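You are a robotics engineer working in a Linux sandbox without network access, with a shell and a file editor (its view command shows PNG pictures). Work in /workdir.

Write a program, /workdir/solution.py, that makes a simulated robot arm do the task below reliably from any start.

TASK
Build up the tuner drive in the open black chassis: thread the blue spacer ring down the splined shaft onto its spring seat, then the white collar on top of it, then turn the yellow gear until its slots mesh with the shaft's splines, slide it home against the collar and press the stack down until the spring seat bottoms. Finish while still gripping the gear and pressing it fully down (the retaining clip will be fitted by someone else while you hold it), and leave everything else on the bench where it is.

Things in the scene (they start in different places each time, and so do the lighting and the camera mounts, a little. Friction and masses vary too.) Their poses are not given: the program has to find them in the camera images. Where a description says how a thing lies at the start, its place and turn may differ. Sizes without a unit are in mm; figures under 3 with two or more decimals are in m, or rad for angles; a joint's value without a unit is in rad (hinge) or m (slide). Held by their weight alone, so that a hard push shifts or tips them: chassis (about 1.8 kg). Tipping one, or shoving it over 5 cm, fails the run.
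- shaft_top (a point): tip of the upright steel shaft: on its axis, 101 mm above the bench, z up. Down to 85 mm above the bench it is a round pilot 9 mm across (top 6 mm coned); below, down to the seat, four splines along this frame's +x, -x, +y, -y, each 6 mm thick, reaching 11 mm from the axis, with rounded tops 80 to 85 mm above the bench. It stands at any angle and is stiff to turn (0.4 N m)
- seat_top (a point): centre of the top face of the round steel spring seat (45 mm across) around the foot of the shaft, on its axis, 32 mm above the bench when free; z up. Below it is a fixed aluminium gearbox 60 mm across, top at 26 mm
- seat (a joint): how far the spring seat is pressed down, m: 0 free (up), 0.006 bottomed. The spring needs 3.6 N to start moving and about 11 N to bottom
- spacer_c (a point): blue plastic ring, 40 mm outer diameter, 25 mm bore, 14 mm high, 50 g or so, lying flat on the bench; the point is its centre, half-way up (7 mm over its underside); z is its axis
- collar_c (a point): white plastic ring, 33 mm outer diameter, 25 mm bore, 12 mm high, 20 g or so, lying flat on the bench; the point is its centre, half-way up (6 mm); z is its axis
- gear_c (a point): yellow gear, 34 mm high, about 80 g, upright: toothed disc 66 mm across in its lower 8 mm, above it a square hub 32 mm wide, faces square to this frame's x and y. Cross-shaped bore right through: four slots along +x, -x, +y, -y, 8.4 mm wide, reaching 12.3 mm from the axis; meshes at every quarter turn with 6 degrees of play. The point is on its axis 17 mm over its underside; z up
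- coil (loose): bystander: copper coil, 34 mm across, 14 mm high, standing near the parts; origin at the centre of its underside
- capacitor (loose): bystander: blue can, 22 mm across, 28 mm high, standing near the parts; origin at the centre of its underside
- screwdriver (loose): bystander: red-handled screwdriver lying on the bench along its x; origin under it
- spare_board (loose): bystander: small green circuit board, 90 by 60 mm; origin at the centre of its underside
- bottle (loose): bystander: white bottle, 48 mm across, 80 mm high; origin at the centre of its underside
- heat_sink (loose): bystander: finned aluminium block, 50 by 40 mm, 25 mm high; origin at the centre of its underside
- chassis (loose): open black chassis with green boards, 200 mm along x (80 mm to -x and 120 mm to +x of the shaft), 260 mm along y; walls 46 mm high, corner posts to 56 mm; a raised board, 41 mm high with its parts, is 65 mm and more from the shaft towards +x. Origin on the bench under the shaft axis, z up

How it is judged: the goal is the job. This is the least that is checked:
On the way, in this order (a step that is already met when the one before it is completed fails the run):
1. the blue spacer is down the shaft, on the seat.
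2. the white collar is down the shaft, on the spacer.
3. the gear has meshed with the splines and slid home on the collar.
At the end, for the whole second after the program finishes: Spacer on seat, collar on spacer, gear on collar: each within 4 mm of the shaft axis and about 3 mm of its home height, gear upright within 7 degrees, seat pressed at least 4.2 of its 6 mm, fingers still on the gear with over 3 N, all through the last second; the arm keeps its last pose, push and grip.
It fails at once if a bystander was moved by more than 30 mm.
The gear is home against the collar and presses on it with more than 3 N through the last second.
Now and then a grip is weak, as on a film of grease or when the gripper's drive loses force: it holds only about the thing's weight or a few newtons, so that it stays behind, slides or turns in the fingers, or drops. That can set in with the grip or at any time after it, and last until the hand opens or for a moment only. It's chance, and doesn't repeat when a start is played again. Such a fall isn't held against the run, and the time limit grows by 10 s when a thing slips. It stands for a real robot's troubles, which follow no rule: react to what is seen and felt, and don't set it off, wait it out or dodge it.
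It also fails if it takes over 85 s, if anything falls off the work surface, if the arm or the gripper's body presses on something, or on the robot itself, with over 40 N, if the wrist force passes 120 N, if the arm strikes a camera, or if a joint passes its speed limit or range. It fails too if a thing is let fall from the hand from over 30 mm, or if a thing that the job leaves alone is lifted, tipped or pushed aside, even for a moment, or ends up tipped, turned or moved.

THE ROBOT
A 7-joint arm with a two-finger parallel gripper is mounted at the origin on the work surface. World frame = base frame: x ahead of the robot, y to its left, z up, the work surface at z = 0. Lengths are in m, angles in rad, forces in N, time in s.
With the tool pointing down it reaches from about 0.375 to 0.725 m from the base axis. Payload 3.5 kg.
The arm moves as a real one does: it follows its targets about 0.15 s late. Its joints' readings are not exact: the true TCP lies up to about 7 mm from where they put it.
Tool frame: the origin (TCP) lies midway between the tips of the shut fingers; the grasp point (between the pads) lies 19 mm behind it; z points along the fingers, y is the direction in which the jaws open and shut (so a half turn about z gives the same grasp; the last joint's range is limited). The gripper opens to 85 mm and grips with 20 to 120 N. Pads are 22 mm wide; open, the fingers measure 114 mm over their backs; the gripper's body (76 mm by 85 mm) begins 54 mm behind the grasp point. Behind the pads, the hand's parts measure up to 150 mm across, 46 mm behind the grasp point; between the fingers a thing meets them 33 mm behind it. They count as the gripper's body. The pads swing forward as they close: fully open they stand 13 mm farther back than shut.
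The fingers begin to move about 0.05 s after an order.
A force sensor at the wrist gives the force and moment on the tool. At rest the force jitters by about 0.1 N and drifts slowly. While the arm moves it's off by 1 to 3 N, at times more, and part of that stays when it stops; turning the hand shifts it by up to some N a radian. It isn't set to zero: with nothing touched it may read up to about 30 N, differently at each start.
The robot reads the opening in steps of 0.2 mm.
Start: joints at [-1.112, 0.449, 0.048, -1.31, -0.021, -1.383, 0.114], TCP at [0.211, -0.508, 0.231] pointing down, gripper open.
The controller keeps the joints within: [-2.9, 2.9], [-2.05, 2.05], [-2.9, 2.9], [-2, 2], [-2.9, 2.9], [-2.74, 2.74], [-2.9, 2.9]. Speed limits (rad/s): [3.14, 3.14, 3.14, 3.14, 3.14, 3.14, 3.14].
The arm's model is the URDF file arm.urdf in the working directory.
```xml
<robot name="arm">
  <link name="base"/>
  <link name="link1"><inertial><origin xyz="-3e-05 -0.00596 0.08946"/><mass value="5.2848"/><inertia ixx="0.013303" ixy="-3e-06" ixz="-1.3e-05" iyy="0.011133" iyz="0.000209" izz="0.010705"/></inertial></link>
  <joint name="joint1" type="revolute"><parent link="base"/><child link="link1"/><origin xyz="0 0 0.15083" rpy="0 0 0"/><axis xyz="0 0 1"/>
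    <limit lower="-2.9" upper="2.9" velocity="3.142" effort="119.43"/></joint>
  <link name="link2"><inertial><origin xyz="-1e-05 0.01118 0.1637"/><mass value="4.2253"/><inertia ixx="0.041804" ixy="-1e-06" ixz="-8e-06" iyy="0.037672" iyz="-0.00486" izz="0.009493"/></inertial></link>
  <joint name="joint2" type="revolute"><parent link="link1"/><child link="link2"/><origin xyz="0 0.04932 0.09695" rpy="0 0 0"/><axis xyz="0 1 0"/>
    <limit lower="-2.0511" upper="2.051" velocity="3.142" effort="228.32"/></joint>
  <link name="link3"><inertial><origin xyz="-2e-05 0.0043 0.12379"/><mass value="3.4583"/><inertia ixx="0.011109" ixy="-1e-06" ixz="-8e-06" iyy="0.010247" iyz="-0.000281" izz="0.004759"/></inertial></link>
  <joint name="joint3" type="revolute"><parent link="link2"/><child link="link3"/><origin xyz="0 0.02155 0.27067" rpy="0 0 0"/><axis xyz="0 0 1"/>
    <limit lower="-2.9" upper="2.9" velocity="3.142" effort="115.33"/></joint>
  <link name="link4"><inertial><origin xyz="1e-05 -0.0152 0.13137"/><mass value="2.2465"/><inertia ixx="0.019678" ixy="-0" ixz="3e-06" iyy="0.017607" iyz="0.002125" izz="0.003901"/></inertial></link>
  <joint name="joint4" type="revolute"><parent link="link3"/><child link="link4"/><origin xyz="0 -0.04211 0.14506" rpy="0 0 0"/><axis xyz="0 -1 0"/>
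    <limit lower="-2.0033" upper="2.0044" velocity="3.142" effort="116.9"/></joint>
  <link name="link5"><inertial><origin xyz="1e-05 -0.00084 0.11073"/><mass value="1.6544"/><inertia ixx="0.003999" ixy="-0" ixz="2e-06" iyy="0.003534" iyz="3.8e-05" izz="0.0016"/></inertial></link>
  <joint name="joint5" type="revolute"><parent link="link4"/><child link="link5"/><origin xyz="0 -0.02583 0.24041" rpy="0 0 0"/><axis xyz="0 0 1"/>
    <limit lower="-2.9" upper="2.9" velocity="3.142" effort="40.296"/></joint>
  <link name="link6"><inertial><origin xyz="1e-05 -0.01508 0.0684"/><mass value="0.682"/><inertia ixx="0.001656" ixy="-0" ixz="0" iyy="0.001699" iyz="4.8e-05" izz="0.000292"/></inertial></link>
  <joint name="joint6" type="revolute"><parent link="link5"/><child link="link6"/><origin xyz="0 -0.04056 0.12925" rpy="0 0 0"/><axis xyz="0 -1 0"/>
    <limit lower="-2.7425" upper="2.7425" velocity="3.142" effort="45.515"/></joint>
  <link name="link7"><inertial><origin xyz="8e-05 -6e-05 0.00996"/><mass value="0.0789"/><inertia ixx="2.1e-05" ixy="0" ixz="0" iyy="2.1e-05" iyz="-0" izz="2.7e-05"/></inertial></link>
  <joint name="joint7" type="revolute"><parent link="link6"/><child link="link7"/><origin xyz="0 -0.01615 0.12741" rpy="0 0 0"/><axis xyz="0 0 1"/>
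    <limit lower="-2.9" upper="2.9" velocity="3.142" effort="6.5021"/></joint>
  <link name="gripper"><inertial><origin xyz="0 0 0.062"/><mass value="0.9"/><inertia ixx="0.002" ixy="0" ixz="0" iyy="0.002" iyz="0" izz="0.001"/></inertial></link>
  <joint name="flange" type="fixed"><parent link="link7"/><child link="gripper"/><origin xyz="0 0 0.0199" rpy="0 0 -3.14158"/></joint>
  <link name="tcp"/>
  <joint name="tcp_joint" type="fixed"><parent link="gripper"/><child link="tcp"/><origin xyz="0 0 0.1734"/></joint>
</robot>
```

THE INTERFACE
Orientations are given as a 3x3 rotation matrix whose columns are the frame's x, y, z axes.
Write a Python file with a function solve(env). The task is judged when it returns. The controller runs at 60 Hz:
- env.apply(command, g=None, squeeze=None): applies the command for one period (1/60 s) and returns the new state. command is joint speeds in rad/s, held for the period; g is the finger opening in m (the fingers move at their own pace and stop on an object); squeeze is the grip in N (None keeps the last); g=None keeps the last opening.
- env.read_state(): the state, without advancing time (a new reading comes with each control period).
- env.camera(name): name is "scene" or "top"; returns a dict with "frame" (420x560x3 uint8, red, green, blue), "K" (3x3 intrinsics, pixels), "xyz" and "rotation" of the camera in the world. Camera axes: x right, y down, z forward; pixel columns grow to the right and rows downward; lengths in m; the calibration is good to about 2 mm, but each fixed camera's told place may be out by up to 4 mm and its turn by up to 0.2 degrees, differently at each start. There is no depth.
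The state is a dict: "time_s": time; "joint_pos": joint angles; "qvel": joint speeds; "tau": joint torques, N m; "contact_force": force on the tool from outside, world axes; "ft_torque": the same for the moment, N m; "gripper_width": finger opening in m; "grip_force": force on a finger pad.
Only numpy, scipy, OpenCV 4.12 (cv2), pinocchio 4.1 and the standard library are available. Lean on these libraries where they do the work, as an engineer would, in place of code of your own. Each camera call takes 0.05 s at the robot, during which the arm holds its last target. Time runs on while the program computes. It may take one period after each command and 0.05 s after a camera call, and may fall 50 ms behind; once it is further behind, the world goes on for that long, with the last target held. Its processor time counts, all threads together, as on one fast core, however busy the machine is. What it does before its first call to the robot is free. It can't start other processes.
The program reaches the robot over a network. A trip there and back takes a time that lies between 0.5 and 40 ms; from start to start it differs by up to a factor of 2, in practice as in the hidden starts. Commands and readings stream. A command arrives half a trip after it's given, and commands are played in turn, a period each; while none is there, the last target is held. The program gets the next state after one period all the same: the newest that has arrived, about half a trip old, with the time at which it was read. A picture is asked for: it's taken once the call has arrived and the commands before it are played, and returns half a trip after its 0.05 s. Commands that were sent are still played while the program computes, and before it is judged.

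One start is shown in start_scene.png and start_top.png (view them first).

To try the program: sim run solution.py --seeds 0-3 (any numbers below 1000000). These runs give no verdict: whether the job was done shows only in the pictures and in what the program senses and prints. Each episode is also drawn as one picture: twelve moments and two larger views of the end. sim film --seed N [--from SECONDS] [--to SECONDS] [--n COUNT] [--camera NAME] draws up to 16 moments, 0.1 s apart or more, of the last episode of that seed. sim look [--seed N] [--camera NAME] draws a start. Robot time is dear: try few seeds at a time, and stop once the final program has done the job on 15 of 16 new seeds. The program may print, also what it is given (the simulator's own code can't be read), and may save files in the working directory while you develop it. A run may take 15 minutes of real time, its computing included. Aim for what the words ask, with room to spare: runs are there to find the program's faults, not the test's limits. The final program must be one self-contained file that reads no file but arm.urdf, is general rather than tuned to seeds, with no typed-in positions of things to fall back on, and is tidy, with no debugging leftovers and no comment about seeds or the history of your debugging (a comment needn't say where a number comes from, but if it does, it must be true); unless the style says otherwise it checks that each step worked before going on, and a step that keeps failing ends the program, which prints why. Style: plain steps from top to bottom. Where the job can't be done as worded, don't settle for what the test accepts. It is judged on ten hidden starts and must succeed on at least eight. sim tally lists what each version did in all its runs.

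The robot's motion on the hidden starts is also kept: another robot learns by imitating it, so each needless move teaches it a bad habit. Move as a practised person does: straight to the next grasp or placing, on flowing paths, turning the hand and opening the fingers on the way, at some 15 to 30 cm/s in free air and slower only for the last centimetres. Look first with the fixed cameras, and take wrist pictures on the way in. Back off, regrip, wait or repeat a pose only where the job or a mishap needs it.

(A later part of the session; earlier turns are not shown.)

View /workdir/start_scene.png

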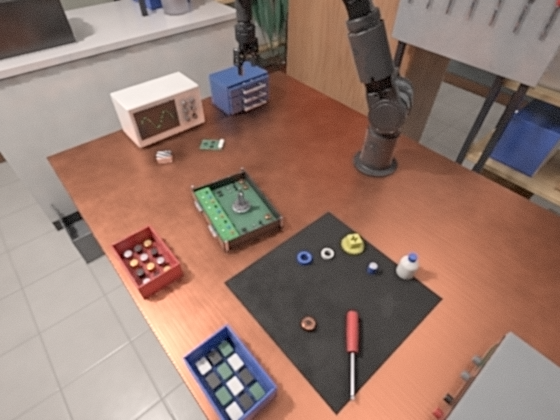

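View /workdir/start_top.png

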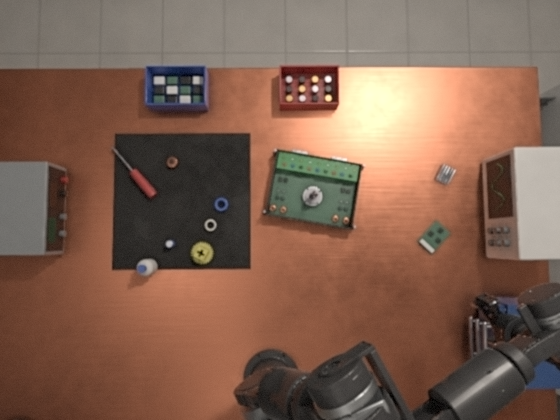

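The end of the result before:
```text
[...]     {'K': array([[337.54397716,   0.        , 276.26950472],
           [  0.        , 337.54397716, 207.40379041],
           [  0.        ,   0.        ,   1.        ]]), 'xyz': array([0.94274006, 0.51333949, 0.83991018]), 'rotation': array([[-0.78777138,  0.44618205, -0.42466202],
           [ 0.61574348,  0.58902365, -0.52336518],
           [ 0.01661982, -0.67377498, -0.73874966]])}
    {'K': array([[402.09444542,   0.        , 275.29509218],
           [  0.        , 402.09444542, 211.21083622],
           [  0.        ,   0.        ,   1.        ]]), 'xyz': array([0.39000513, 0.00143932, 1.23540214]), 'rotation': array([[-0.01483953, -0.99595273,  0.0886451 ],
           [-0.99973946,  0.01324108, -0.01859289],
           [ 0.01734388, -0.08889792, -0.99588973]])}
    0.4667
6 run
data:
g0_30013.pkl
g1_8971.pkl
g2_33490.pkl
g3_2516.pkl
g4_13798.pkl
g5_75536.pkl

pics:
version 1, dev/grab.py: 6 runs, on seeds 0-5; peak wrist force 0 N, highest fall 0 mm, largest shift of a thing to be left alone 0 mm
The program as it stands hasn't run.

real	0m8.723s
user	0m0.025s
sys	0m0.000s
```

```bash
cd /workdir; cat > dev/v1.py <<'E'
import pickle,glob,cv2,numpy as np
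fs=sorted(glob.glob('data/g*.pkl'))
T=[];S=[]
for f in fs:
    d=pickle.load(open(f,'rb'))
    T.append(d['top'][0]['frame']);S.append(d['scene'][0]['frame'])
    a=[x['frame'].astype(float) for x in d['top']]
    print(f,np.std(a[0]-a[1])/1.41)
for n,L in (('T',T),('S',S)):
    cv2.imwrite('data/%s.png'%n,np.vstack([np.hstack(L[:3]),np.hstack(L[3:6])])[:,:,::-1])
d=pickle.load(open(fs[2],'rb'))
cv2.imwrite('data/z1.png',cv2.resize(d['top'][0]['frame'][120:290,100:380,::-1],None,fx=6,fy=6,interpolation=cv2.INTER_CUBIC))
cv2.imwrite('data/z2.png',cv2.resize(d['scene'][0]['frame'][150:340,170:440,::-1],None,fx=6,fy=6,interpolation=cv2.INTER_CUBIC))
E
python dev/v1.py
```

View /workdir/data/T.png

View /workdir/data/S.png

View /workdir/data/z1.png

View /workdir/data/z2.png

```text
data/g0_30013.pkl 1.5455626331088694
data/g1_8971.pkl 1.7776112873841645
data/g2_33490.pkl 1.6749165682720522
data/g3_2516.pkl 1.5212593608828389
data/g4_13798.pkl 1.9293350463475163
data/g5_75536.pkl 1.5726203766138533
```

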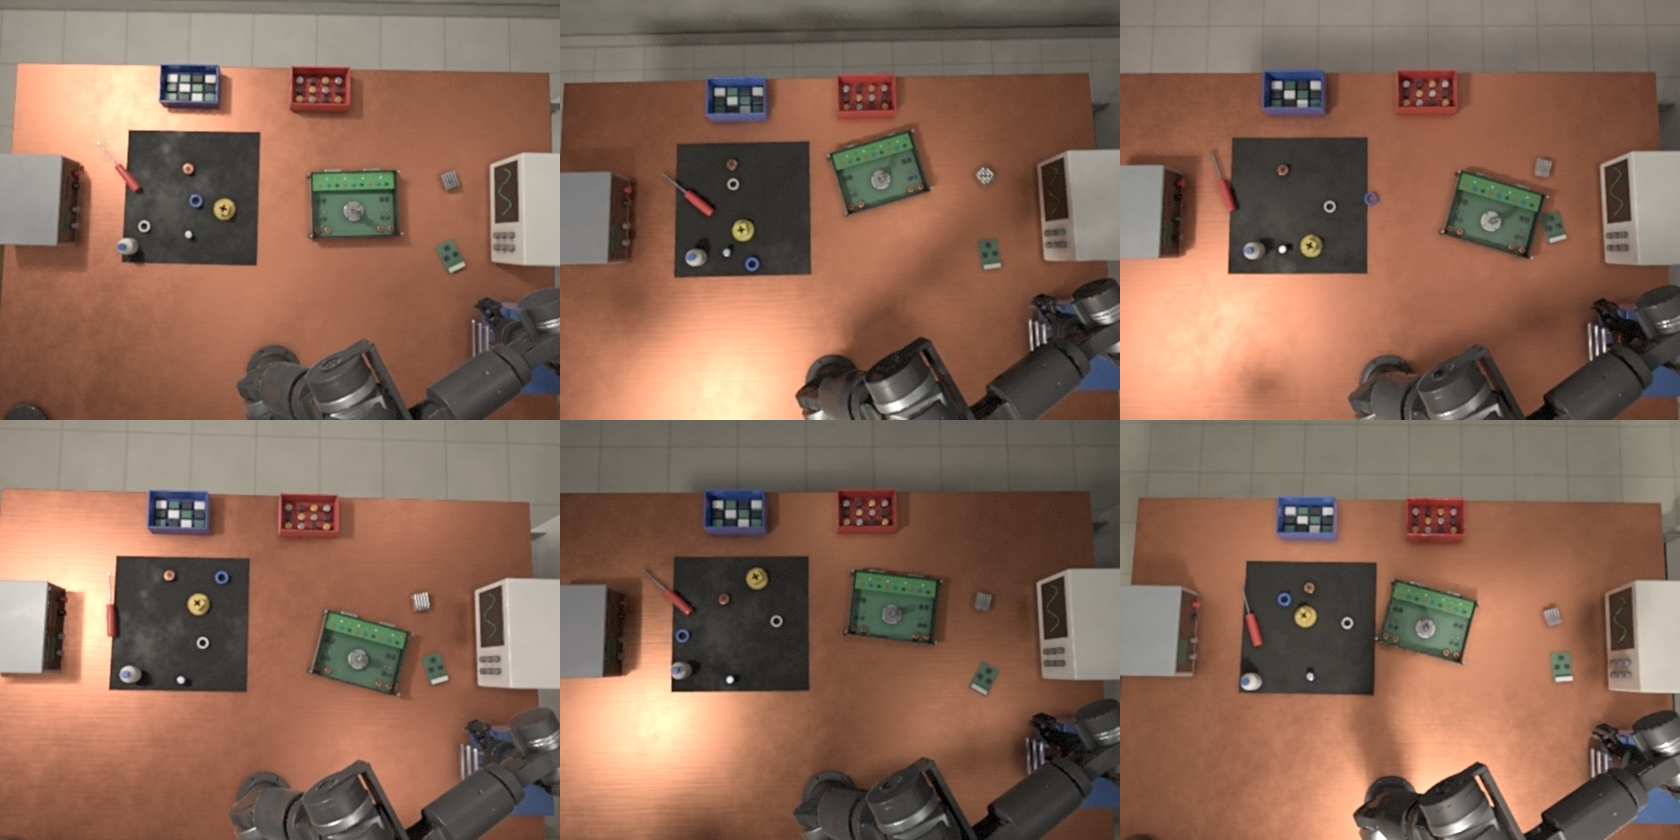

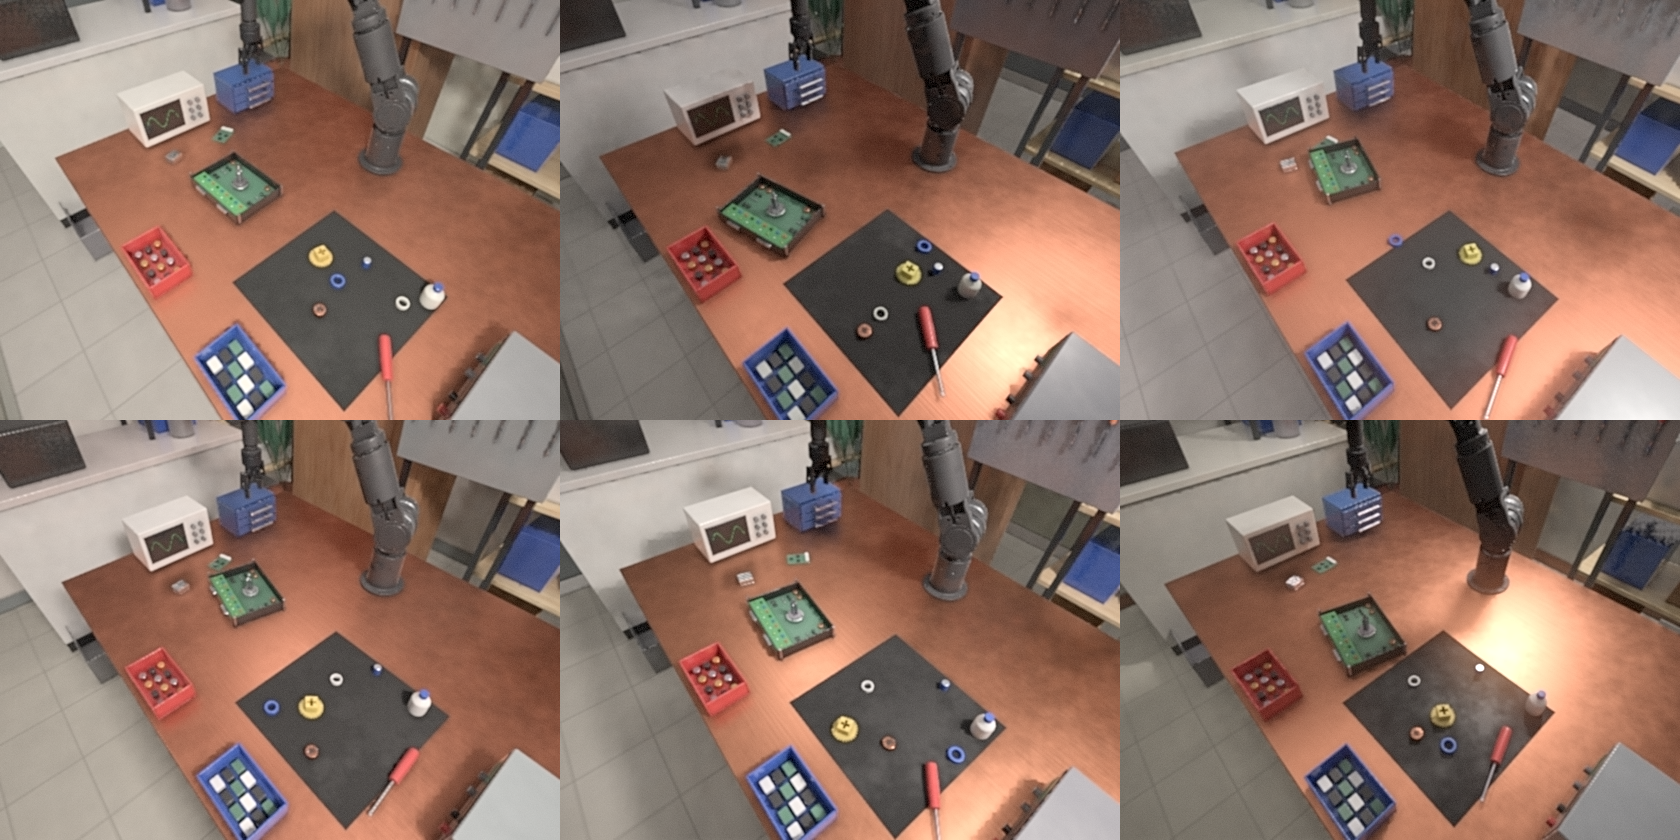

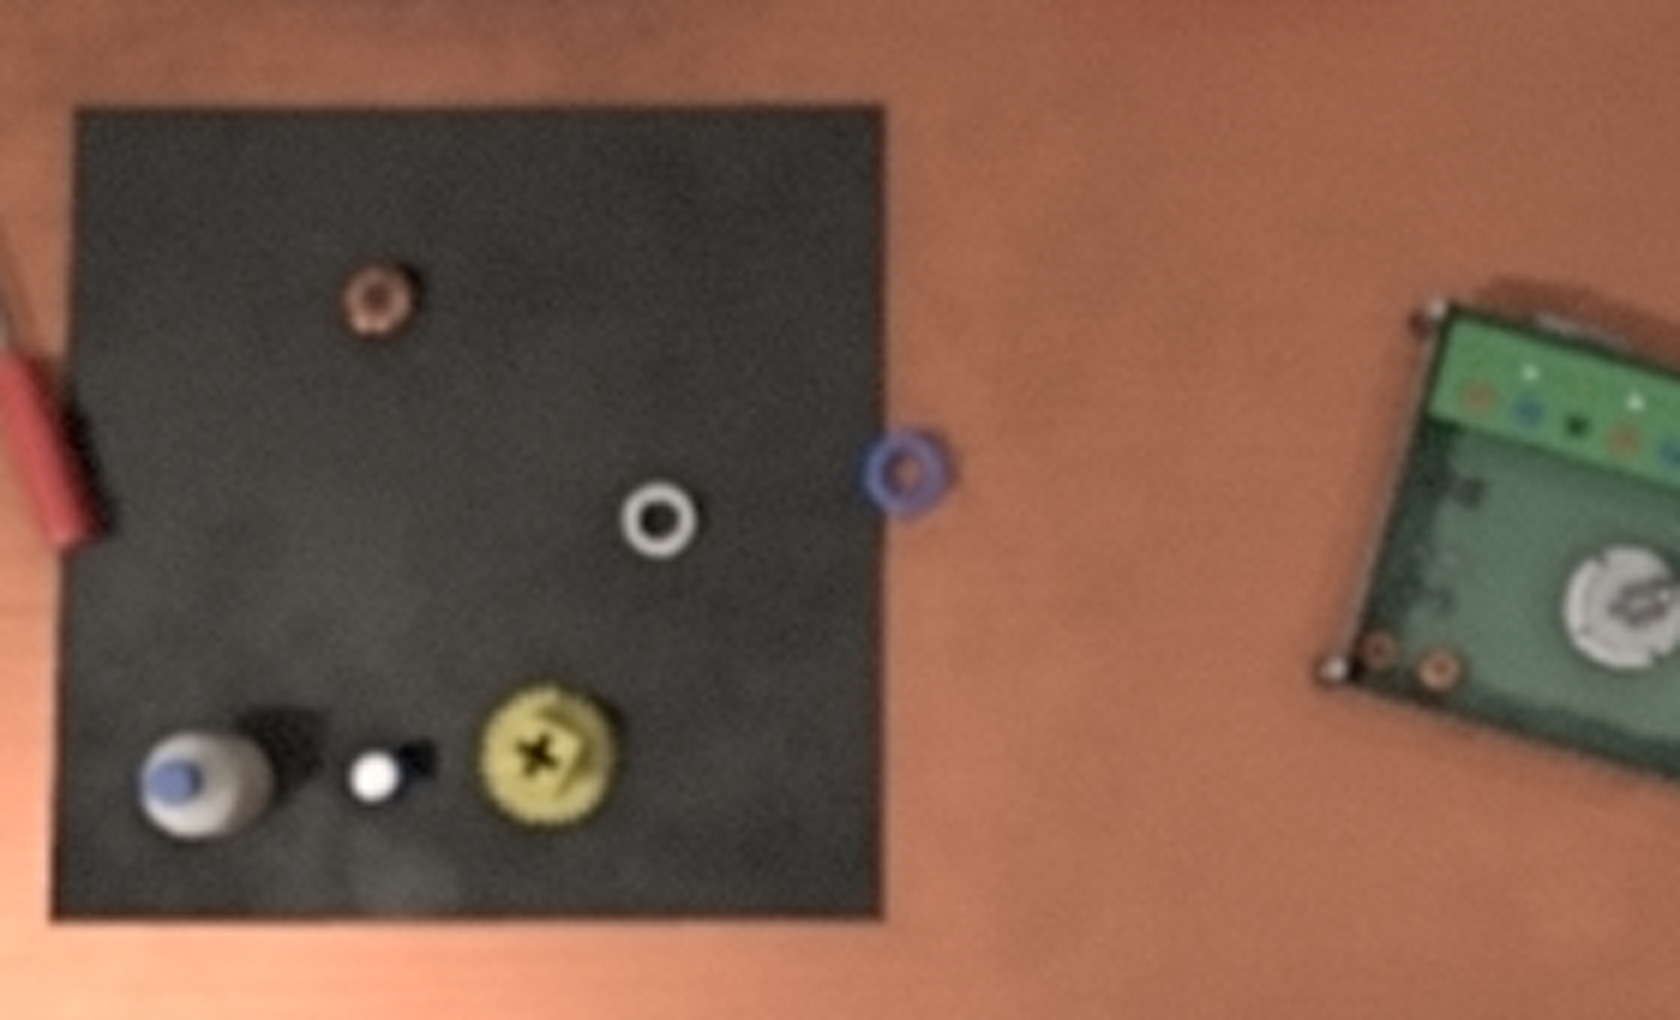

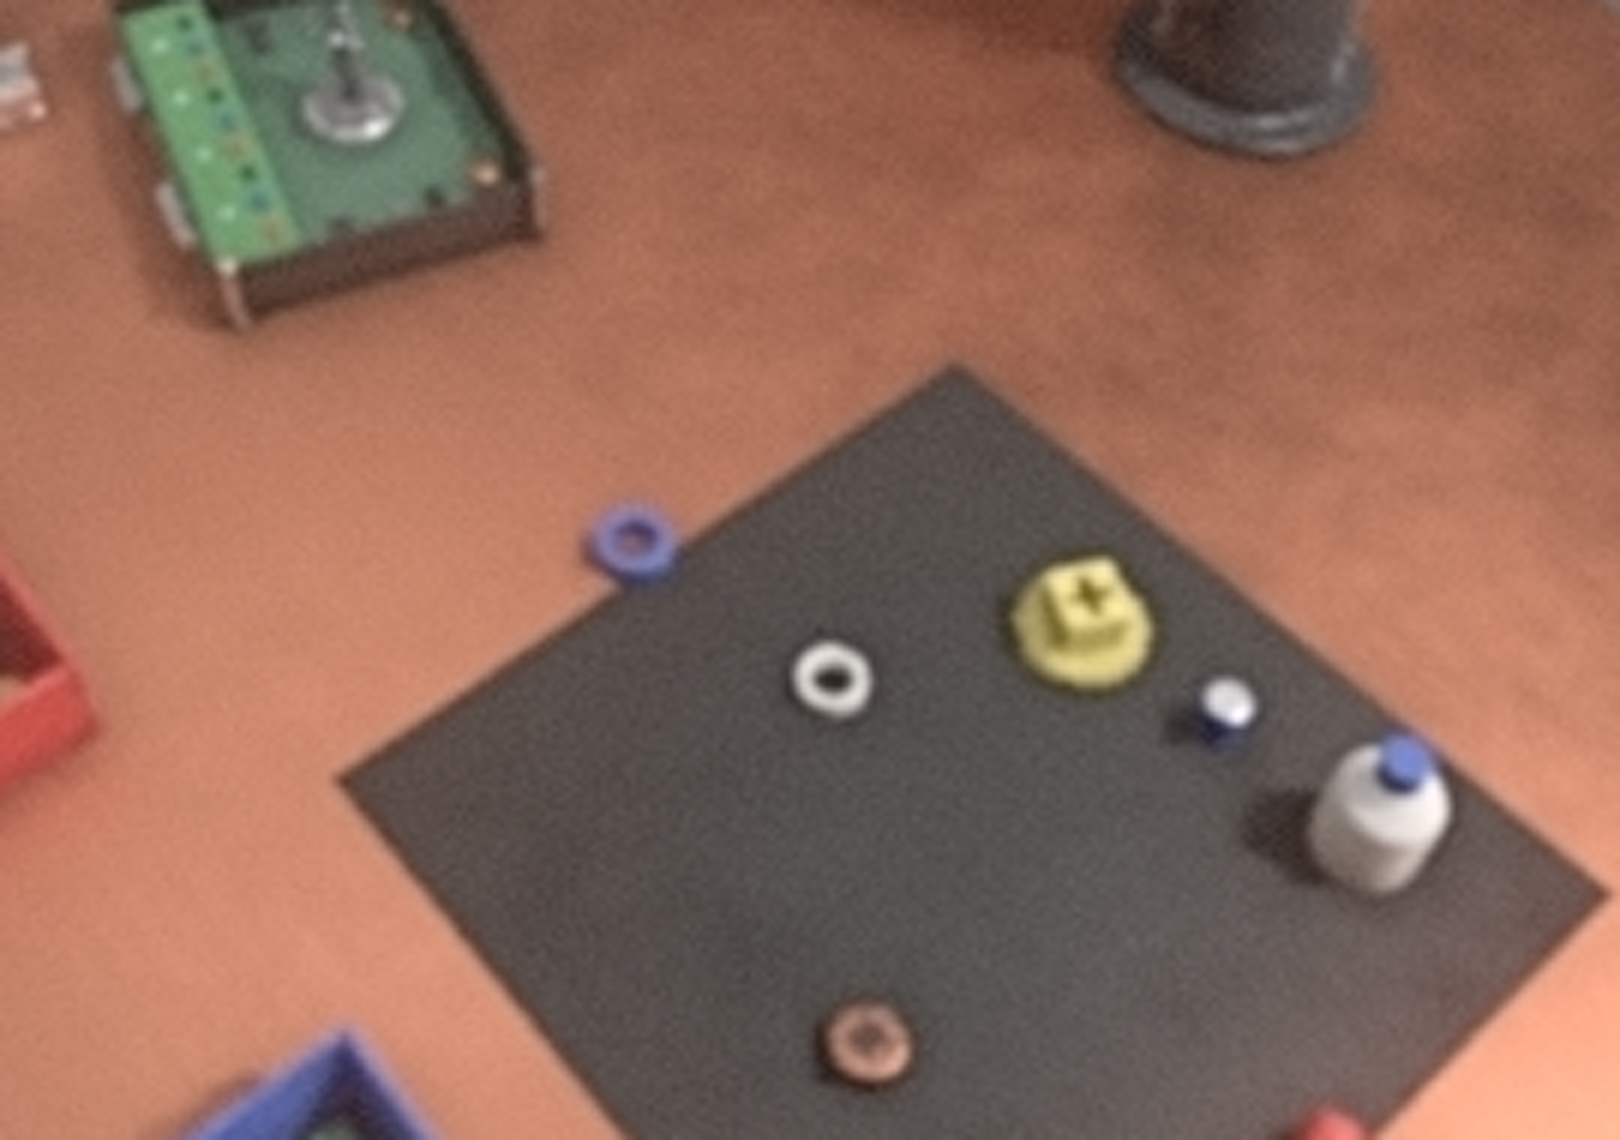

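```bash
cd /workdir; cat > dev/v2.py <<'E'
import pickle,glob,cv2,numpy as np
fs=sorted(glob.glob('data/g*.pkl'))
def ortho(v,z,x0,x1,y0,y1,res):
    X,Y=np.meshgrid(np.arange(x1,x0,-res),np.arange(y1,y0,-res),indexing='ij')
    P=(np.stack([X,Y,0*X+z],-1)-v['xyz'])@v['rotation']@v['K'].T
    return cv2.remap(v['frame'],(P[...,0]/P[...,2]).astype('f'),(P[...,1]/P[...,2]).astype('f'),cv2.INTER_CUBIC)
rows=[]
tc=[(353,211),(321,179),(371,220),(358,238),(331,194),(305,208)]
sc=[(239,184),(217,211),(228,168),(250,171),(235,199),(246,211)]
for n,cs in(('top',tc),('scene',sc)):
  r=[]
  for f,c in zip(fs,cs):
    d=pickle.load(open(f,'rb'))
    r.append(cv2.resize(d[n][0]['frame'][c[1]-30:c[1]+20,c[0]-22:c[0]+22],None,fx=7,fy=7,interpolation=cv2.INTER_CUBIC))
  rows.append(np.hstack(r))
cv2.imwrite('data/z1.png',np.vstack(rows)[:,:,::-1])
o=[]
for f in fs[:3]:
    d=pickle.load(open(f,'rb'))
    o.append(np.hstack([ortho(d[n][0],0,.25,.85,-.5,.65,.00125) for n in('top','scene')]))
cv2.imwrite('data/z2.png',np.vstack(o)[:,:,::-1])
E
python dev/v2.py
```

View /workdir/data/z1.png

View /workdir/data/z2.png

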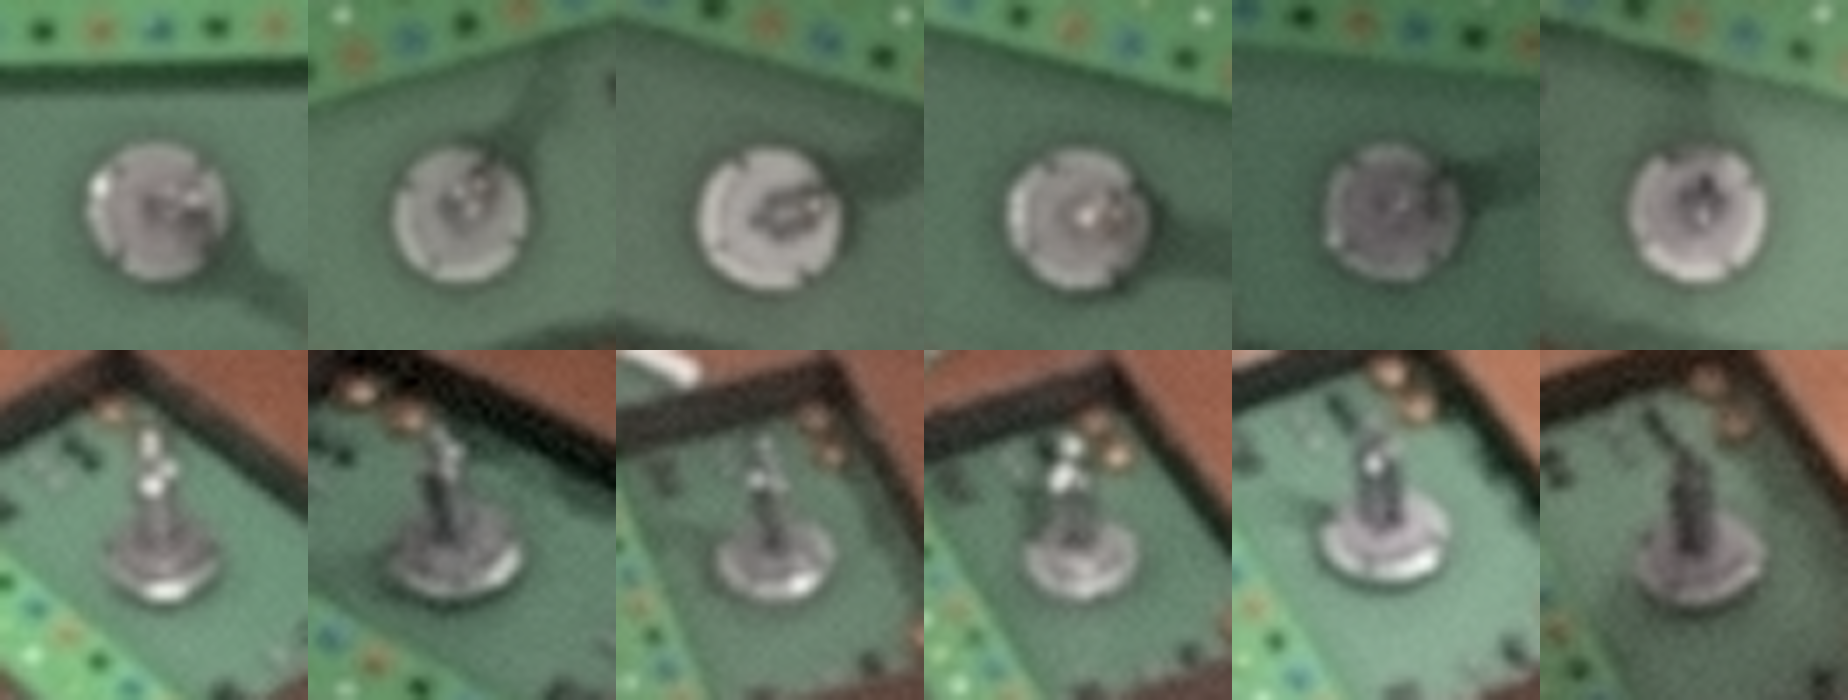

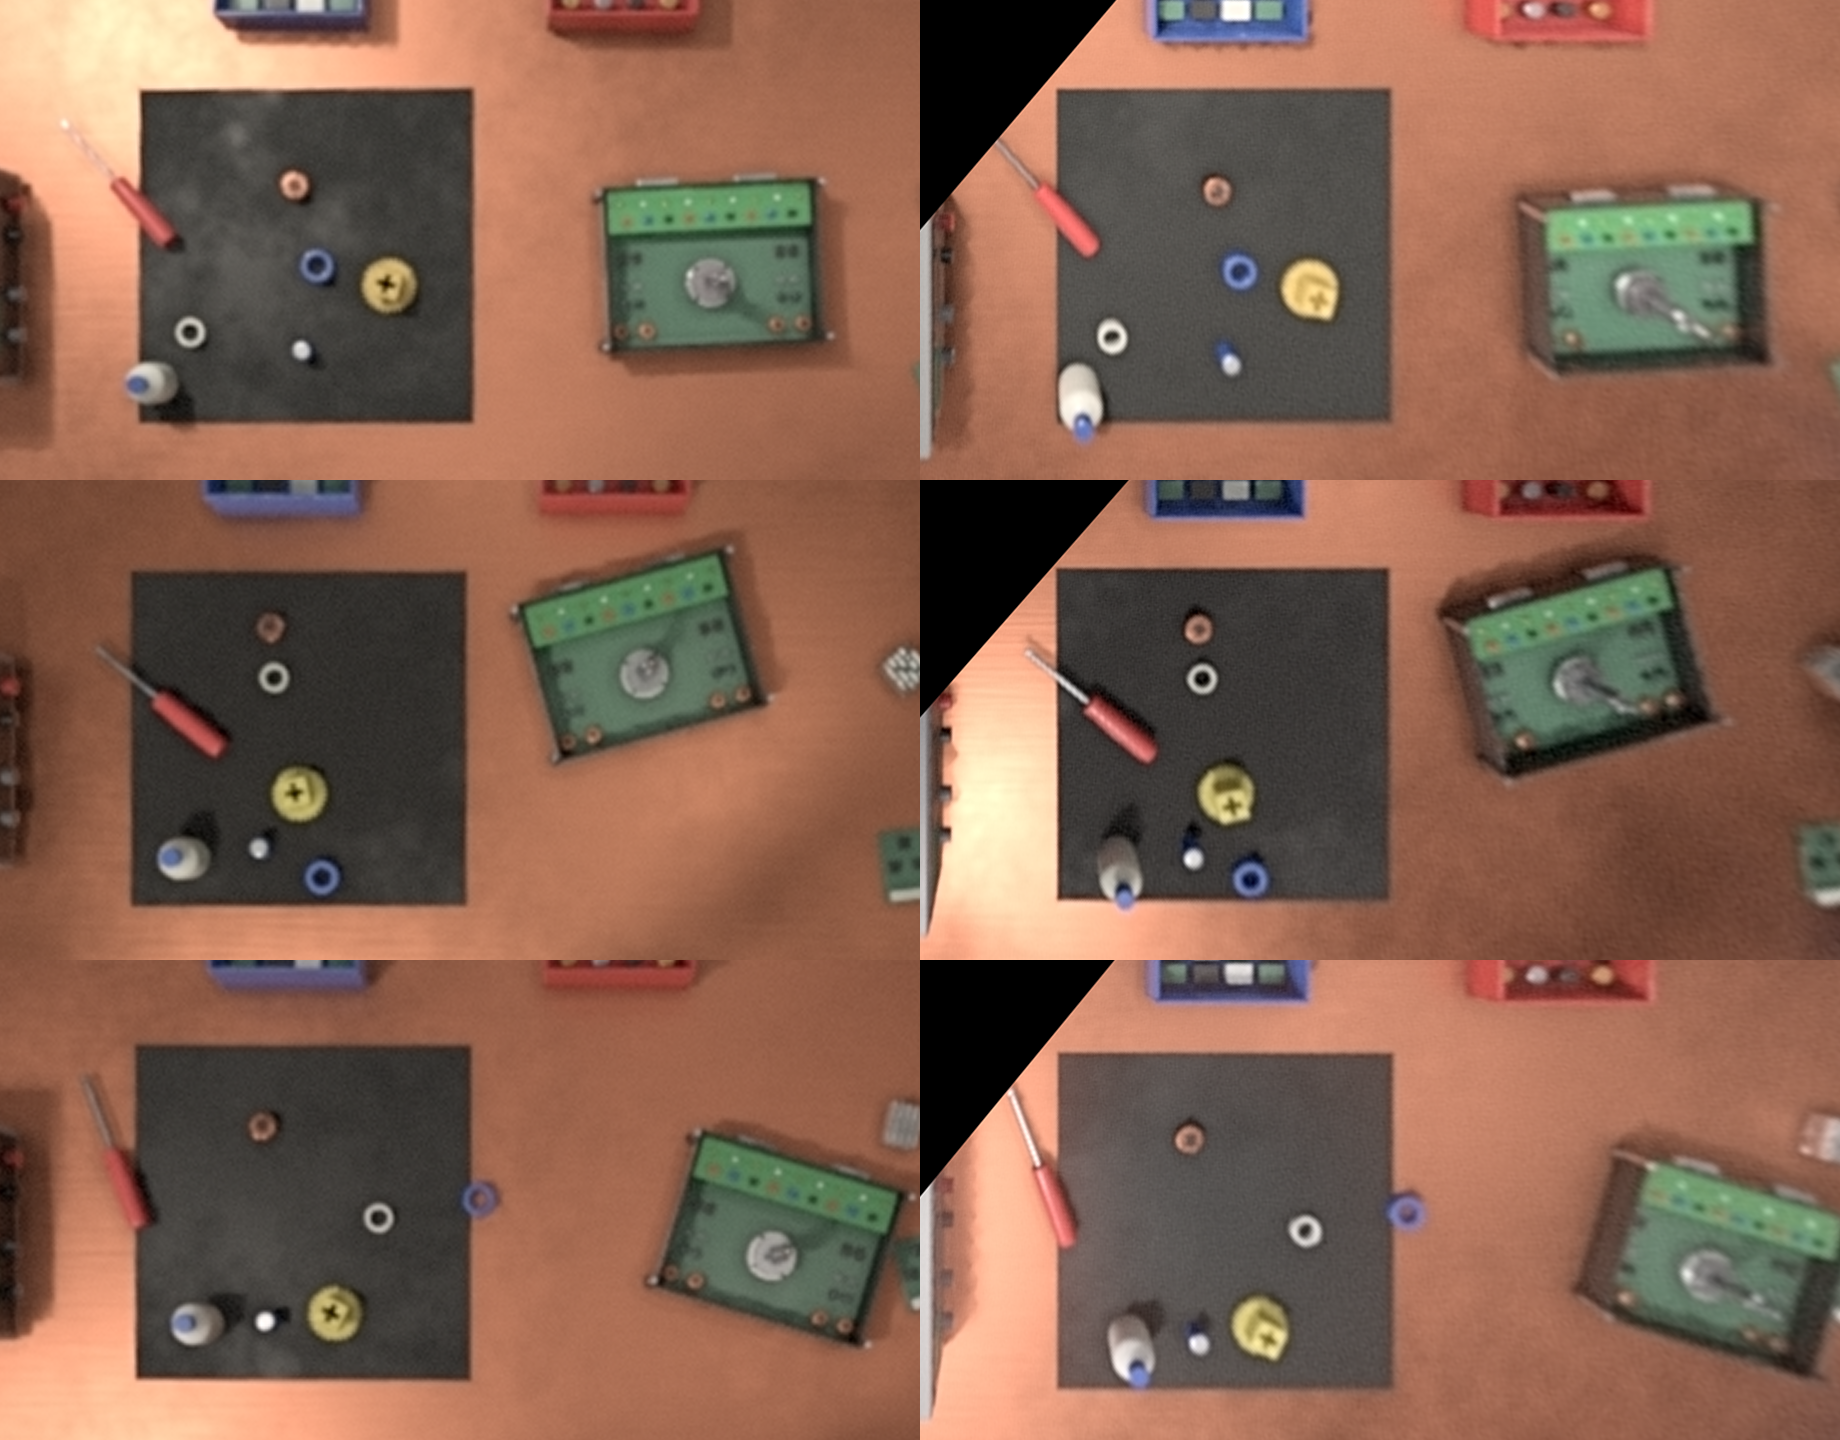

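```bash
cd /workdir; cat > dev/vis.py <<'E'
import cv2, numpy as np
from dataclasses import dataclass
cv2.setNumThreads(1)
MM=1e-3
WORKSPACE=((0.28,0.78),(-0.55,0.60))

def blueness(r,g,b): return np.clip((b-np.maximum(r,g))/(b+25)-0.04,0,0.3)/0.3
def whiteness(r,g,b):
    lo=np.minimum(np.minimum(r,g),b); hi=np.maximum(np.maximum(r,g),b)
    return np.clip(lo-1.0*(hi-lo)-30,0,None)/150
def yellowness(r,g,b): return np.clip((np.minimum(r+0.0,g)-b-1.0*np.clip(r-g-0.1*r,0,None)-np.clip(g-r-8,0,None))/(g+30)-0.05,0,0.22)/0.22
def greenness(r,g,b): return np.clip((g-r)/(g+10),0,0.2)/0.2

def ortho(view,z,centre,half,res):
    """rows along +x, columns along +y"""
    n=np.round(np.broadcast_to(half,2)/res).astype(int)
    corner=np.asarray(centre[:2])-n*res
    A=np.array([[0,res,corner[0]],[res,0,corner[1]],[0,0,z]])-np.outer(view['xyz'],[0,0,1])
    H=view['K']@view['rotation'].T@A
    img=cv2.warpPerspective(view['frame'],H,(2*n[1]+1,2*n[0]+1),flags=cv2.INTER_LINEAR|cv2.WARP_INVERSE_MAP)
    return img.astype(np.float32),corner
E
cat > dev/v3.py <<'E'
import sys;sys.path.insert(0,'dev')
from vis import *
import pickle,glob
fs=sorted(glob.glob('data/g*.pkl'))
o=[]
for f in fs:
    d=pickle.load(open(f,'rb'))
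    r=[]
    for n in('top','scene'):
        im,_=ortho(d[n][0],.014,(.53,.05),(.25,.55),.002)
        c=cv2.split(im)
        r.append(np.dstack([blueness(*c),greenness(*c)*.5+yellowness(*c),yellowness(*c)]))
        if n=='top': r.append(np.dstack([whiteness(*c)]*3))
    o.append(np.hstack(r))
cv2.imwrite('data/z2.png',np.clip(np.vstack(o)*255,0,255).astype('u1'))
E
python dev/v3.py
```

View /workdir/data/z2.png

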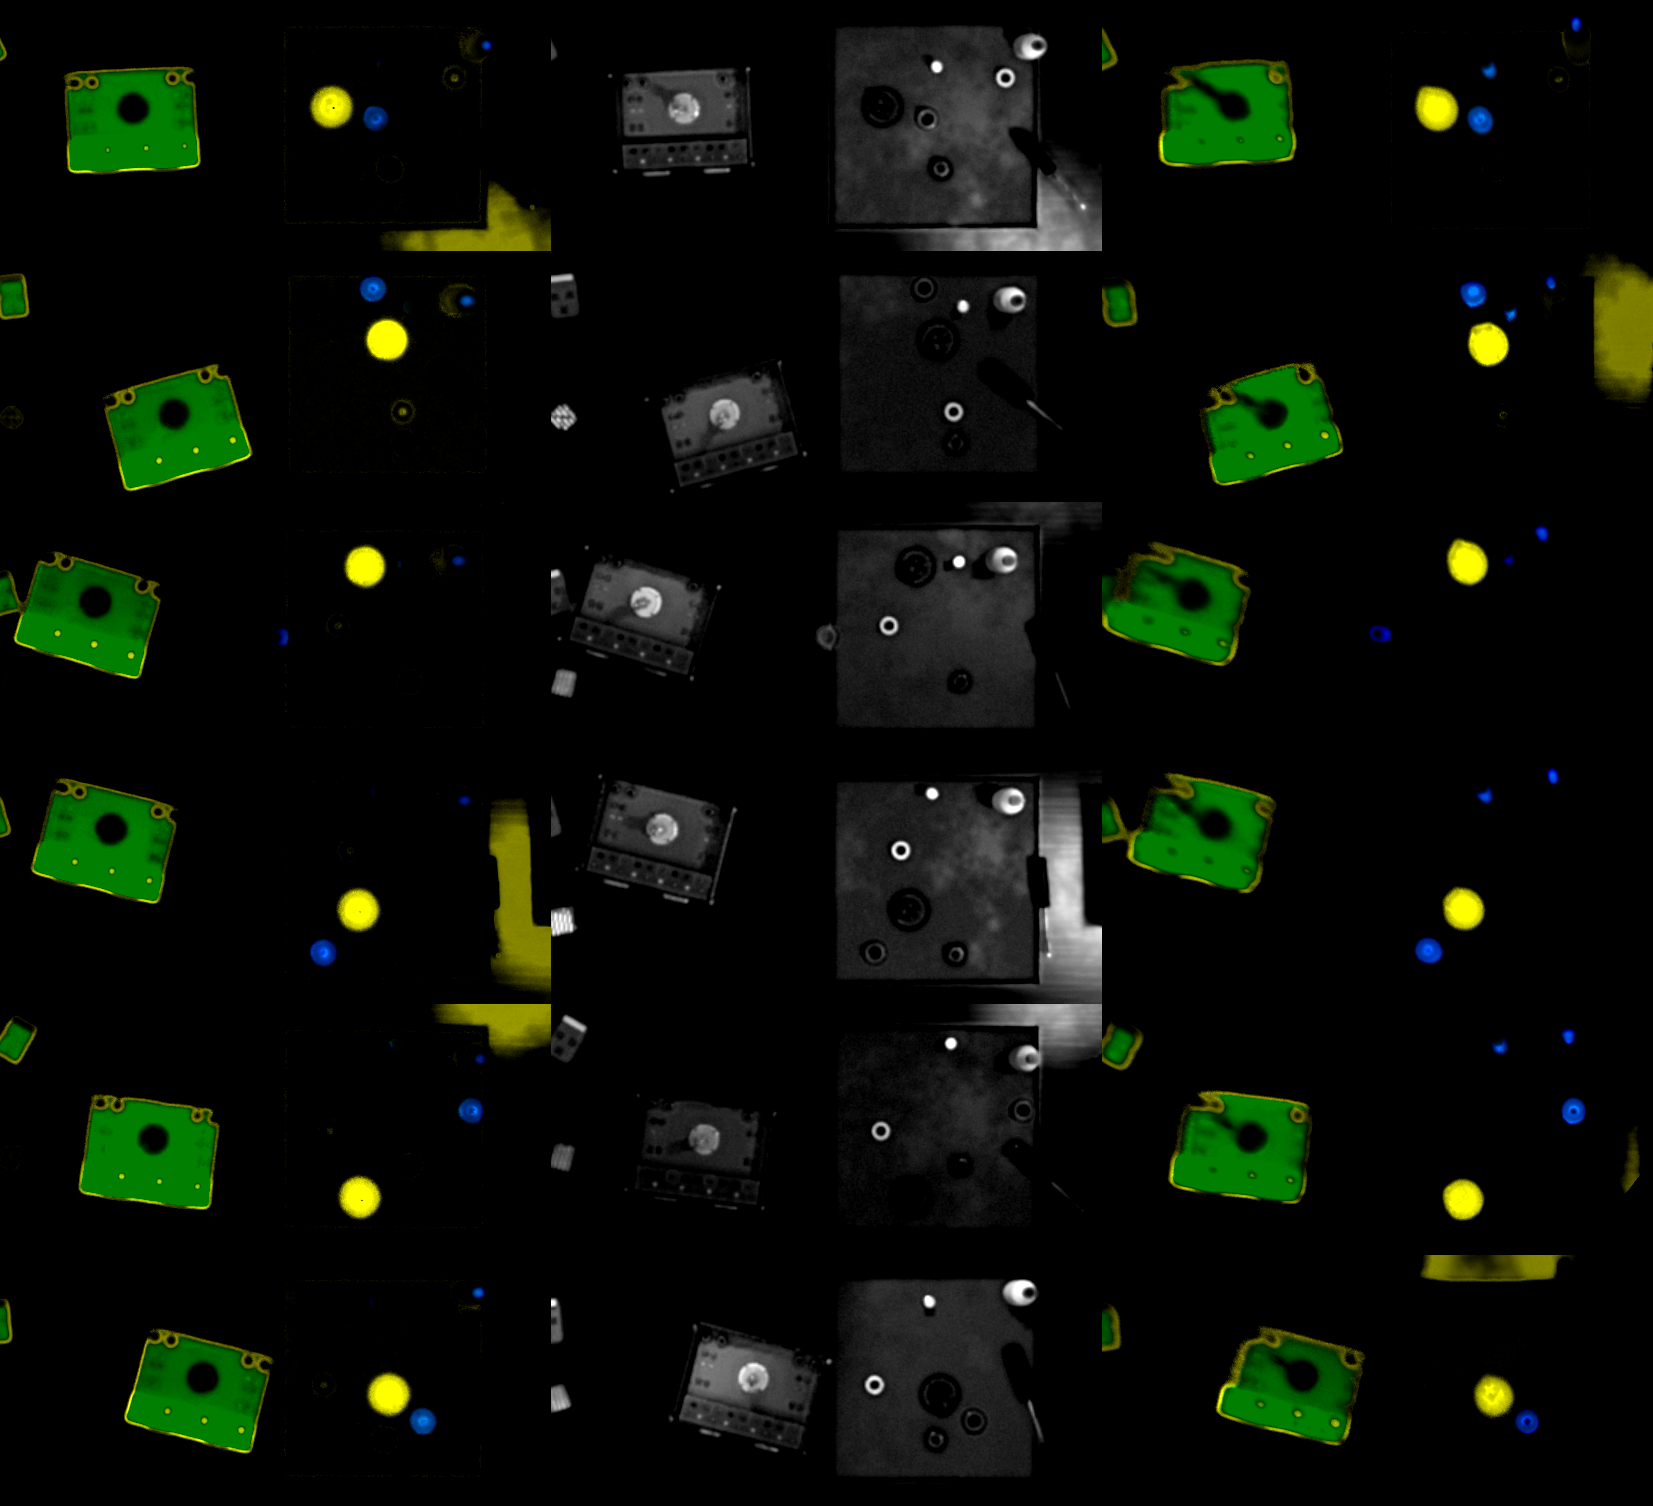

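```bash
cd /workdir; cat > dev/vis.py <<'E'
import cv2, numpy as np
from dataclasses import dataclass
from typing import Callable
cv2.setNumThreads(1)
MM=1e-3
BENCH_CENTRE, BENCH_HALF = np.array([0.52, 0.03]), np.array([0.26, 0.56])

def blueness(r,g,b): return np.clip((b-r)/(b+30)+0.1,0,0.5)*2
def whiteness(r,g,b): return np.clip(np.minimum(r,b)-0.5*np.abs(r-b),0,None)/200
def yellowness(r,g,b): return np.clip((g-b-2*np.clip(np.abs(r-g)-0.1*g,0,None))/(g+30),0,0.3)/0.3
def greenness(r,g,b): return np.clip((g-r)/(g+10)+0.1,0,0.4)/0.4

@dataclass
class Part:
    name:str; colour:Callable; radius:float; bore:float; rim:float; height:float
SPACER=Part('spacer',blueness,20*MM,12.5*MM,14*MM,14*MM)
COLLAR=Part('collar',whiteness,16.5*MM,12.5*MM,12*MM,12*MM)
GEAR=Part('gear',yellowness,32*MM,0,8*MM,34*MM)

def ortho(view,z,centre,half,res):
    n=np.round(np.broadcast_to(half,2)/res).astype(int)
    corner=np.asarray(centre[:2])-n*res
    A=np.array([[0,res,corner[0]],[res,0,corner[1]],[0,0,z]])-np.outer(view['xyz'],[0,0,1])
    H=view['K']@view['rotation'].T@A
    img=cv2.warpPerspective(view['frame'].astype(np.float32),H,(2*n[1]+1,2*n[0]+1),flags=(cv2.INTER_CUBIC if res<1.5*MM else cv2.INTER_LINEAR)|cv2.WARP_INVERSE_MAP,borderMode=cv2.BORDER_REPLICATE)
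    return np.clip(img,0,255),corner

def lean(view,xy,z):
    """apparent sideways shift per metre of height"""
    return (np.asarray(xy[:2])-view['xyz'][:2])/(view['xyz'][2]-z)

def grid(half,res):
    a=np.arange(-round(half/res),round(half/res)+1)*res
    return np.stack(np.meshgrid(a,a,indexing='ij'),-1)

def cylinder(P,r,shift,z0,z1):
    a,d=shift*z0,shift*(z1-z0)
    t=np.clip((P-a)@d/(d@d+1e-12),0,1)
    return np.linalg.norm(P-a-t[...,None]*d,axis=-1)<r

def blur(a,s): return cv2.GaussianBlur(a.astype(np.float32),(0,0),s)

def peak(score):
    i=np.unravel_index(np.argmax(score),score.shape)
    return np.array(i),float(score[i])

def correlate(img,t,method=cv2.TM_CCOEFF_NORMED):
    n=t.shape[0]//2
    return cv2.matchTemplate(cv2.copyMakeBorder(img,n,n,n,n,cv2.BORDER_REPLICATE),t,method)

def silhouette(part,shift,res):
    P=grid(part.radius+10*MM,res)
    m=cylinder(P,part.radius,shift,-part.rim,0)
    if part.bore:
        m&=~(cylinder(P,part.bore,shift,0,0)&cylinder(P,part.bore,shift,-part.rim,-part.rim))
    else:
        m|=cylinder(P,18*MM,shift,0,part.height-part.rim)
    return blur(m,(2 if part is COLLAR else 4)*MM/res)

def likeness(view,part,base,centre,half,res):
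    img,corner=ortho(view,base+part.rim,centre,half,res)
    c=part.colour(*cv2.split(img))
    t=silhouette(part,lean(view,centre,base),res)
    ncc=correlate(c,t)
    gain=correlate(c,t-t.mean(),cv2.TM_CCORR)/((t-t.mean())**2).sum()
    return ncc*np.clip(gain/0.3,0,1),corner

def outline(part,shift):
    a=np.linspace(0,2*np.pi,48,endpoint=False)
    n=np.c_[np.cos(a),np.sin(a)]
    near=(n@shift<0)[:,None]
    outer=part.radius*n-near*shift*part.rim
    if part.bore:
        inner=part.bore*n-~near*shift*part.rim
        ok=(np.linalg.norm(inner,axis=1)<part.bore+1e-6)&(np.linalg.norm(inner+shift*part.rim,axis=1)<part.bore+1e-6)
        return np.r_[outer,inner[ok]],np.r_[n,n[ok]]
    ok=~cylinder(outer,24*MM,shift,0,part.height-part.rim)
    return outer[ok],n[ok]

def edge_fit(view,part,base,xy,reach=4*MM):
    res=0.5*MM
    pts,normals=outline(part,lean(view,xy,base))
    img,corner=ortho(view,base+part.rim,xy,np.abs(pts).max()+reach+3*MM,res)
    img=blur(img,1.5)
    gx,gy=cv2.Sobel(img,-1,0,1),cv2.Sobel(img,-1,1,0)
    k=round(reach/res); score=0
    for (i,j),n in zip(np.round((xy+pts-corner)/res).astype(int),normals):
        w=np.s_[i-k:i+k+1,j-k:j+k+1]
        score=score+np.sqrt(np.linalg.norm(gx[w]*n[0]+gy[w]*n[1],axis=-1))
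    i,s=peak(blur(score,1))
    return xy+(i-k)*res

def find_gearbox(view,centre,half,res):
    img,corner=ortho(view,26*MM,centre,half,res)
    P=grid(42*MM,res); s=lean(view,centre,0.026)
    m=cylinder(P,30*MM,s,0,0)|cylinder(P,10*MM,s,0,59*MM)
    c=greenness(*cv2.split(img)); t=blur(~m,4*MM/res)
    score=correlate(c,t)*np.clip(correlate(c,t/t.sum(),cv2.TM_CCORR)/0.5,0,1)
    i,s=peak(score)
    return corner+i*res,s

def gear_cross(views,base,xys):
    res=1*MM; P=grid(17*MM,res); angles=np.radians(np.arange(0,90,3))
    tot=np.zeros(len(angles)); out=[]
    for v,xy in zip(views,xys):
        img,corner=ortho(v,base+34*MM,xy,24*MM,res)
        g=img[...,:2].mean(-1); sc=[]
        for a in angles:
            u=np.abs(P@np.array([[np.cos(a),-np.sin(a)],[np.sin(a),np.cos(a)]]))
            t=blur(~((u.min(-1)<4.2*MM)&(u.max(-1)<12.3*MM)),1.5)[3:-3,3:-3]
            sc.append(peak(cv2.matchTemplate(g,t,cv2.TM_CCOEFF_NORMED)))
        s=np.array([x[1] for x in sc]); tot+=s
        k=s.argmax(); out.append((np.degrees(angles[k]).round(),round(s[k],2),(corner+(sc[k][0]+14)*res-xy).round(4)*1e3))
    return angles[tot.argmax()],out
E
cat > dev/v4.py <<'E'
import sys;sys.path.insert(0,'dev')
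from vis import *
import pickle,glob,time
np.set_printoptions(precision=1,suppress=True)
for f in sorted(glob.glob('data/g*.pkl')):
    d=pickle.load(open(f,'rb')); T,S=d['top'][0],d['scene'][0]; t0=time.time()
    print(f)
    for part in(SPACER,COLLAR,GEAR):
        sc,c=likeness(T,part,0,BENCH_CENTRE,BENCH_HALF,2*MM); i,s=peak(sc); xy=c+i*2*MM
        cv2.circle(sc,(int(i[1]),int(i[0])),15,0,-1); s2=sc.max()
        r=[]
        for v in(T,S):
            sc,c=likeness(v,part,0,xy,part.radius+25*MM,MM); i,q=peak(sc); a=c+i*MM
            b=edge_fit(v,part,0,a); r.append((q,a,b))
        print('  ',part.name,'%.2f/%.2f'%(s,s2),r[0][2]*1e3,'q %.2f %.2f'%(r[0][0],r[1][0]),'refine',(r[0][2]-r[0][1])*1e3,(r[1][2]-r[1][1])*1e3,'S-T',(r[1][2]-r[0][2])*1e3)
    print('  ',gear_cross((T,S),0,(r[0][2],r[1][2])))
    xy,s=find_gearbox(T,BENCH_CENTRE,BENCH_HALF,2*MM)
    a,q=find_gearbox(T,xy,55*MM,.5*MM);b,q2=find_gearbox(S,xy,55*MM,.5*MM)
    print('   shaft %.2f %.2f %.2f'%(s,q,q2),a*1e3,'S-T',(b-a)*1e3,time.time()-t0)
E
python dev/v4.py
```

```text
data/g0_30013.pkl
   spacer 0.81/0.44 [518.  253.5] q 0.82 0.85 refine [4.  3.5] [-1.  -0.5] S-T [-3.  0.]
   collar 0.92/0.53 [434.5 410.5] q 0.95 0.97 refine [-0.5 -0.5] [-0.5  0.5] S-T [-2.  1.]
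   gear 0.81/0.47 [493.5 163.5] q 0.82 0.85 refine [-1.5 -2.5] [1. 2.] S-T [-1.5  1.5]
   (np.float64(1.361356816555577), [(np.float64(75.0), np.float64(0.92), array([0., 0.])), (np.float64(78.0), np.float64(0.94), array([2., 2.]))])
   shaft 0.99 0.99 0.97 [ 495.  -232.5] S-T [3.5 6. ] 0.08383655548095703
data/g1_8971.pkl
   spacer 0.75/0.62 [353.5 246.5] q 0.76 0.86 refine [-3.5  0.5] [-4.  0.] S-T [ 4.5 -6.5]
   collar 0.93/0.63 [602.  306.5] q 0.96 0.94 refine [0.  0.5] [0. 0.] S-T [ 2.  -7.5]
   gear 0.80/0.36 [458.  275.5] q 0.80 0.85 refine [ 1.  -0.5] [-1.5 -1. ] S-T [ 2.5 -6.5]
   (np.float64(0.20943951023931956), [(np.float64(9.0), np.float64(0.91), array([-1., -1.])), (np.float64(12.0), np.float64(0.92), array([3., 1.]))])
   shaft 0.99 0.99 0.98 [ 602.5 -152. ] S-T [7.5 0.5] 0.08153891563415527
data/g2_33490.pkl
   spacer 0.68/0.48 [550.  52.] q 0.67 0.87 refine [ 0. -4.] [ 0.  -2.5] S-T [-11.   -4.5]
   collar 0.94/0.58 [527. 176.] q 0.96 0.95 refine [0. 0.] [-0.5  0. ] S-T [-12.5  -5. ]
   gear 0.89/0.27 [408.5 231.5] q 0.89 0.91 refine [ 0.5 -0.5] [-1.5  0. ] S-T [-14.   -4.5]
   (np.float64(1.0995574287564276), [(np.float64(63.0), np.float64(0.91), array([ 0., -1.])), (np.float64(63.0), np.float64(0.83), array([4., 1.]))])
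   shaft 0.97 0.98 0.95 [ 477.5 -307. ] S-T [-5.   1.5] 0.07562017440795898
data/g3_2516.pkl
   spacer 0.73/0.49 [680.5 147.5] q 0.75 0.83 refine [0.5 3.5] [-1.  -0.5] S-T [-8.5  2. ]
   collar 0.94/0.57 [474.5 200. ] q 0.95 0.96 refine [0.5 0. ] [-0.5  0.5] S-T [-7.   2.5]
   gear 0.90/0.61 [594.5 217. ] q 0.90 0.93 refine [-0.5 -2. ] [0.5 0.5] S-T [-7.   2.5]
   (np.float64(0.7853981633974483), [(np.float64(45.0), np.float64(0.89), array([ 0., -1.])), (np.float64(45.0), np.float64(0.8), array([2., 1.]))])
   shaft 0.98 0.99 0.94 [ 430.5 -276. ] S-T [ 1. 13.] 0.07889842987060547
data/g4_13798.pkl
   spacer 0.79/0.58 [493. 446.] q 0.83 0.90 refine [-1.  4.] [-3.5  0.5] S-T [-5.5 -4.5]
   collar 0.94/0.47 [534.  159.5] q 0.96 0.95 refine [ 0.  -0.5] [ 0.  -0.5] S-T [-2. -3.]
   gear 0.88/0.29 [668. 220.] q 0.89 0.90 refine [ 0. -1.] [0.5 0.5] S-T [-0.5 -1.5]
   (np.float64(0.5235987755982988), [(np.float64(30.0), np.float64(0.89), array([-1.,  0.])), (np.float64(30.0), np.float64(0.9), array([1., 1.]))])
   shaft 0.99 0.99 0.96 [ 547.5 -192. ] S-T [ 4.  -0.5] 0.07418131828308105
data/g5_75536.pkl
   spacer 0.73/0.45 [612.5 347. ] q 0.76 0.88 refine [-1.5  0. ] [-2.5 -0.5] S-T [-4.   0.5]
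   collar 0.93/0.52 [540.  147.5] q 0.95 0.95 refine [0.  0.5] [0. 0.] S-T [-3.  -1.5]
   gear 0.90/0.35 [559. 279.] q 0.91 0.94 refine [1. 0.] [2.  0.5] S-T [-2.   0.5]
   (np.float64(0.9424777960769379), [(np.float64(54.0), np.float64(0.85), array([ 0., -1.])), (np.float64(54.0), np.float64(0.87), array([1., 1.]))])
   shaft 0.99 0.99 0.97 [523.5 -95. ] S-T [3.5 4.5] 0.07653141021728516
```

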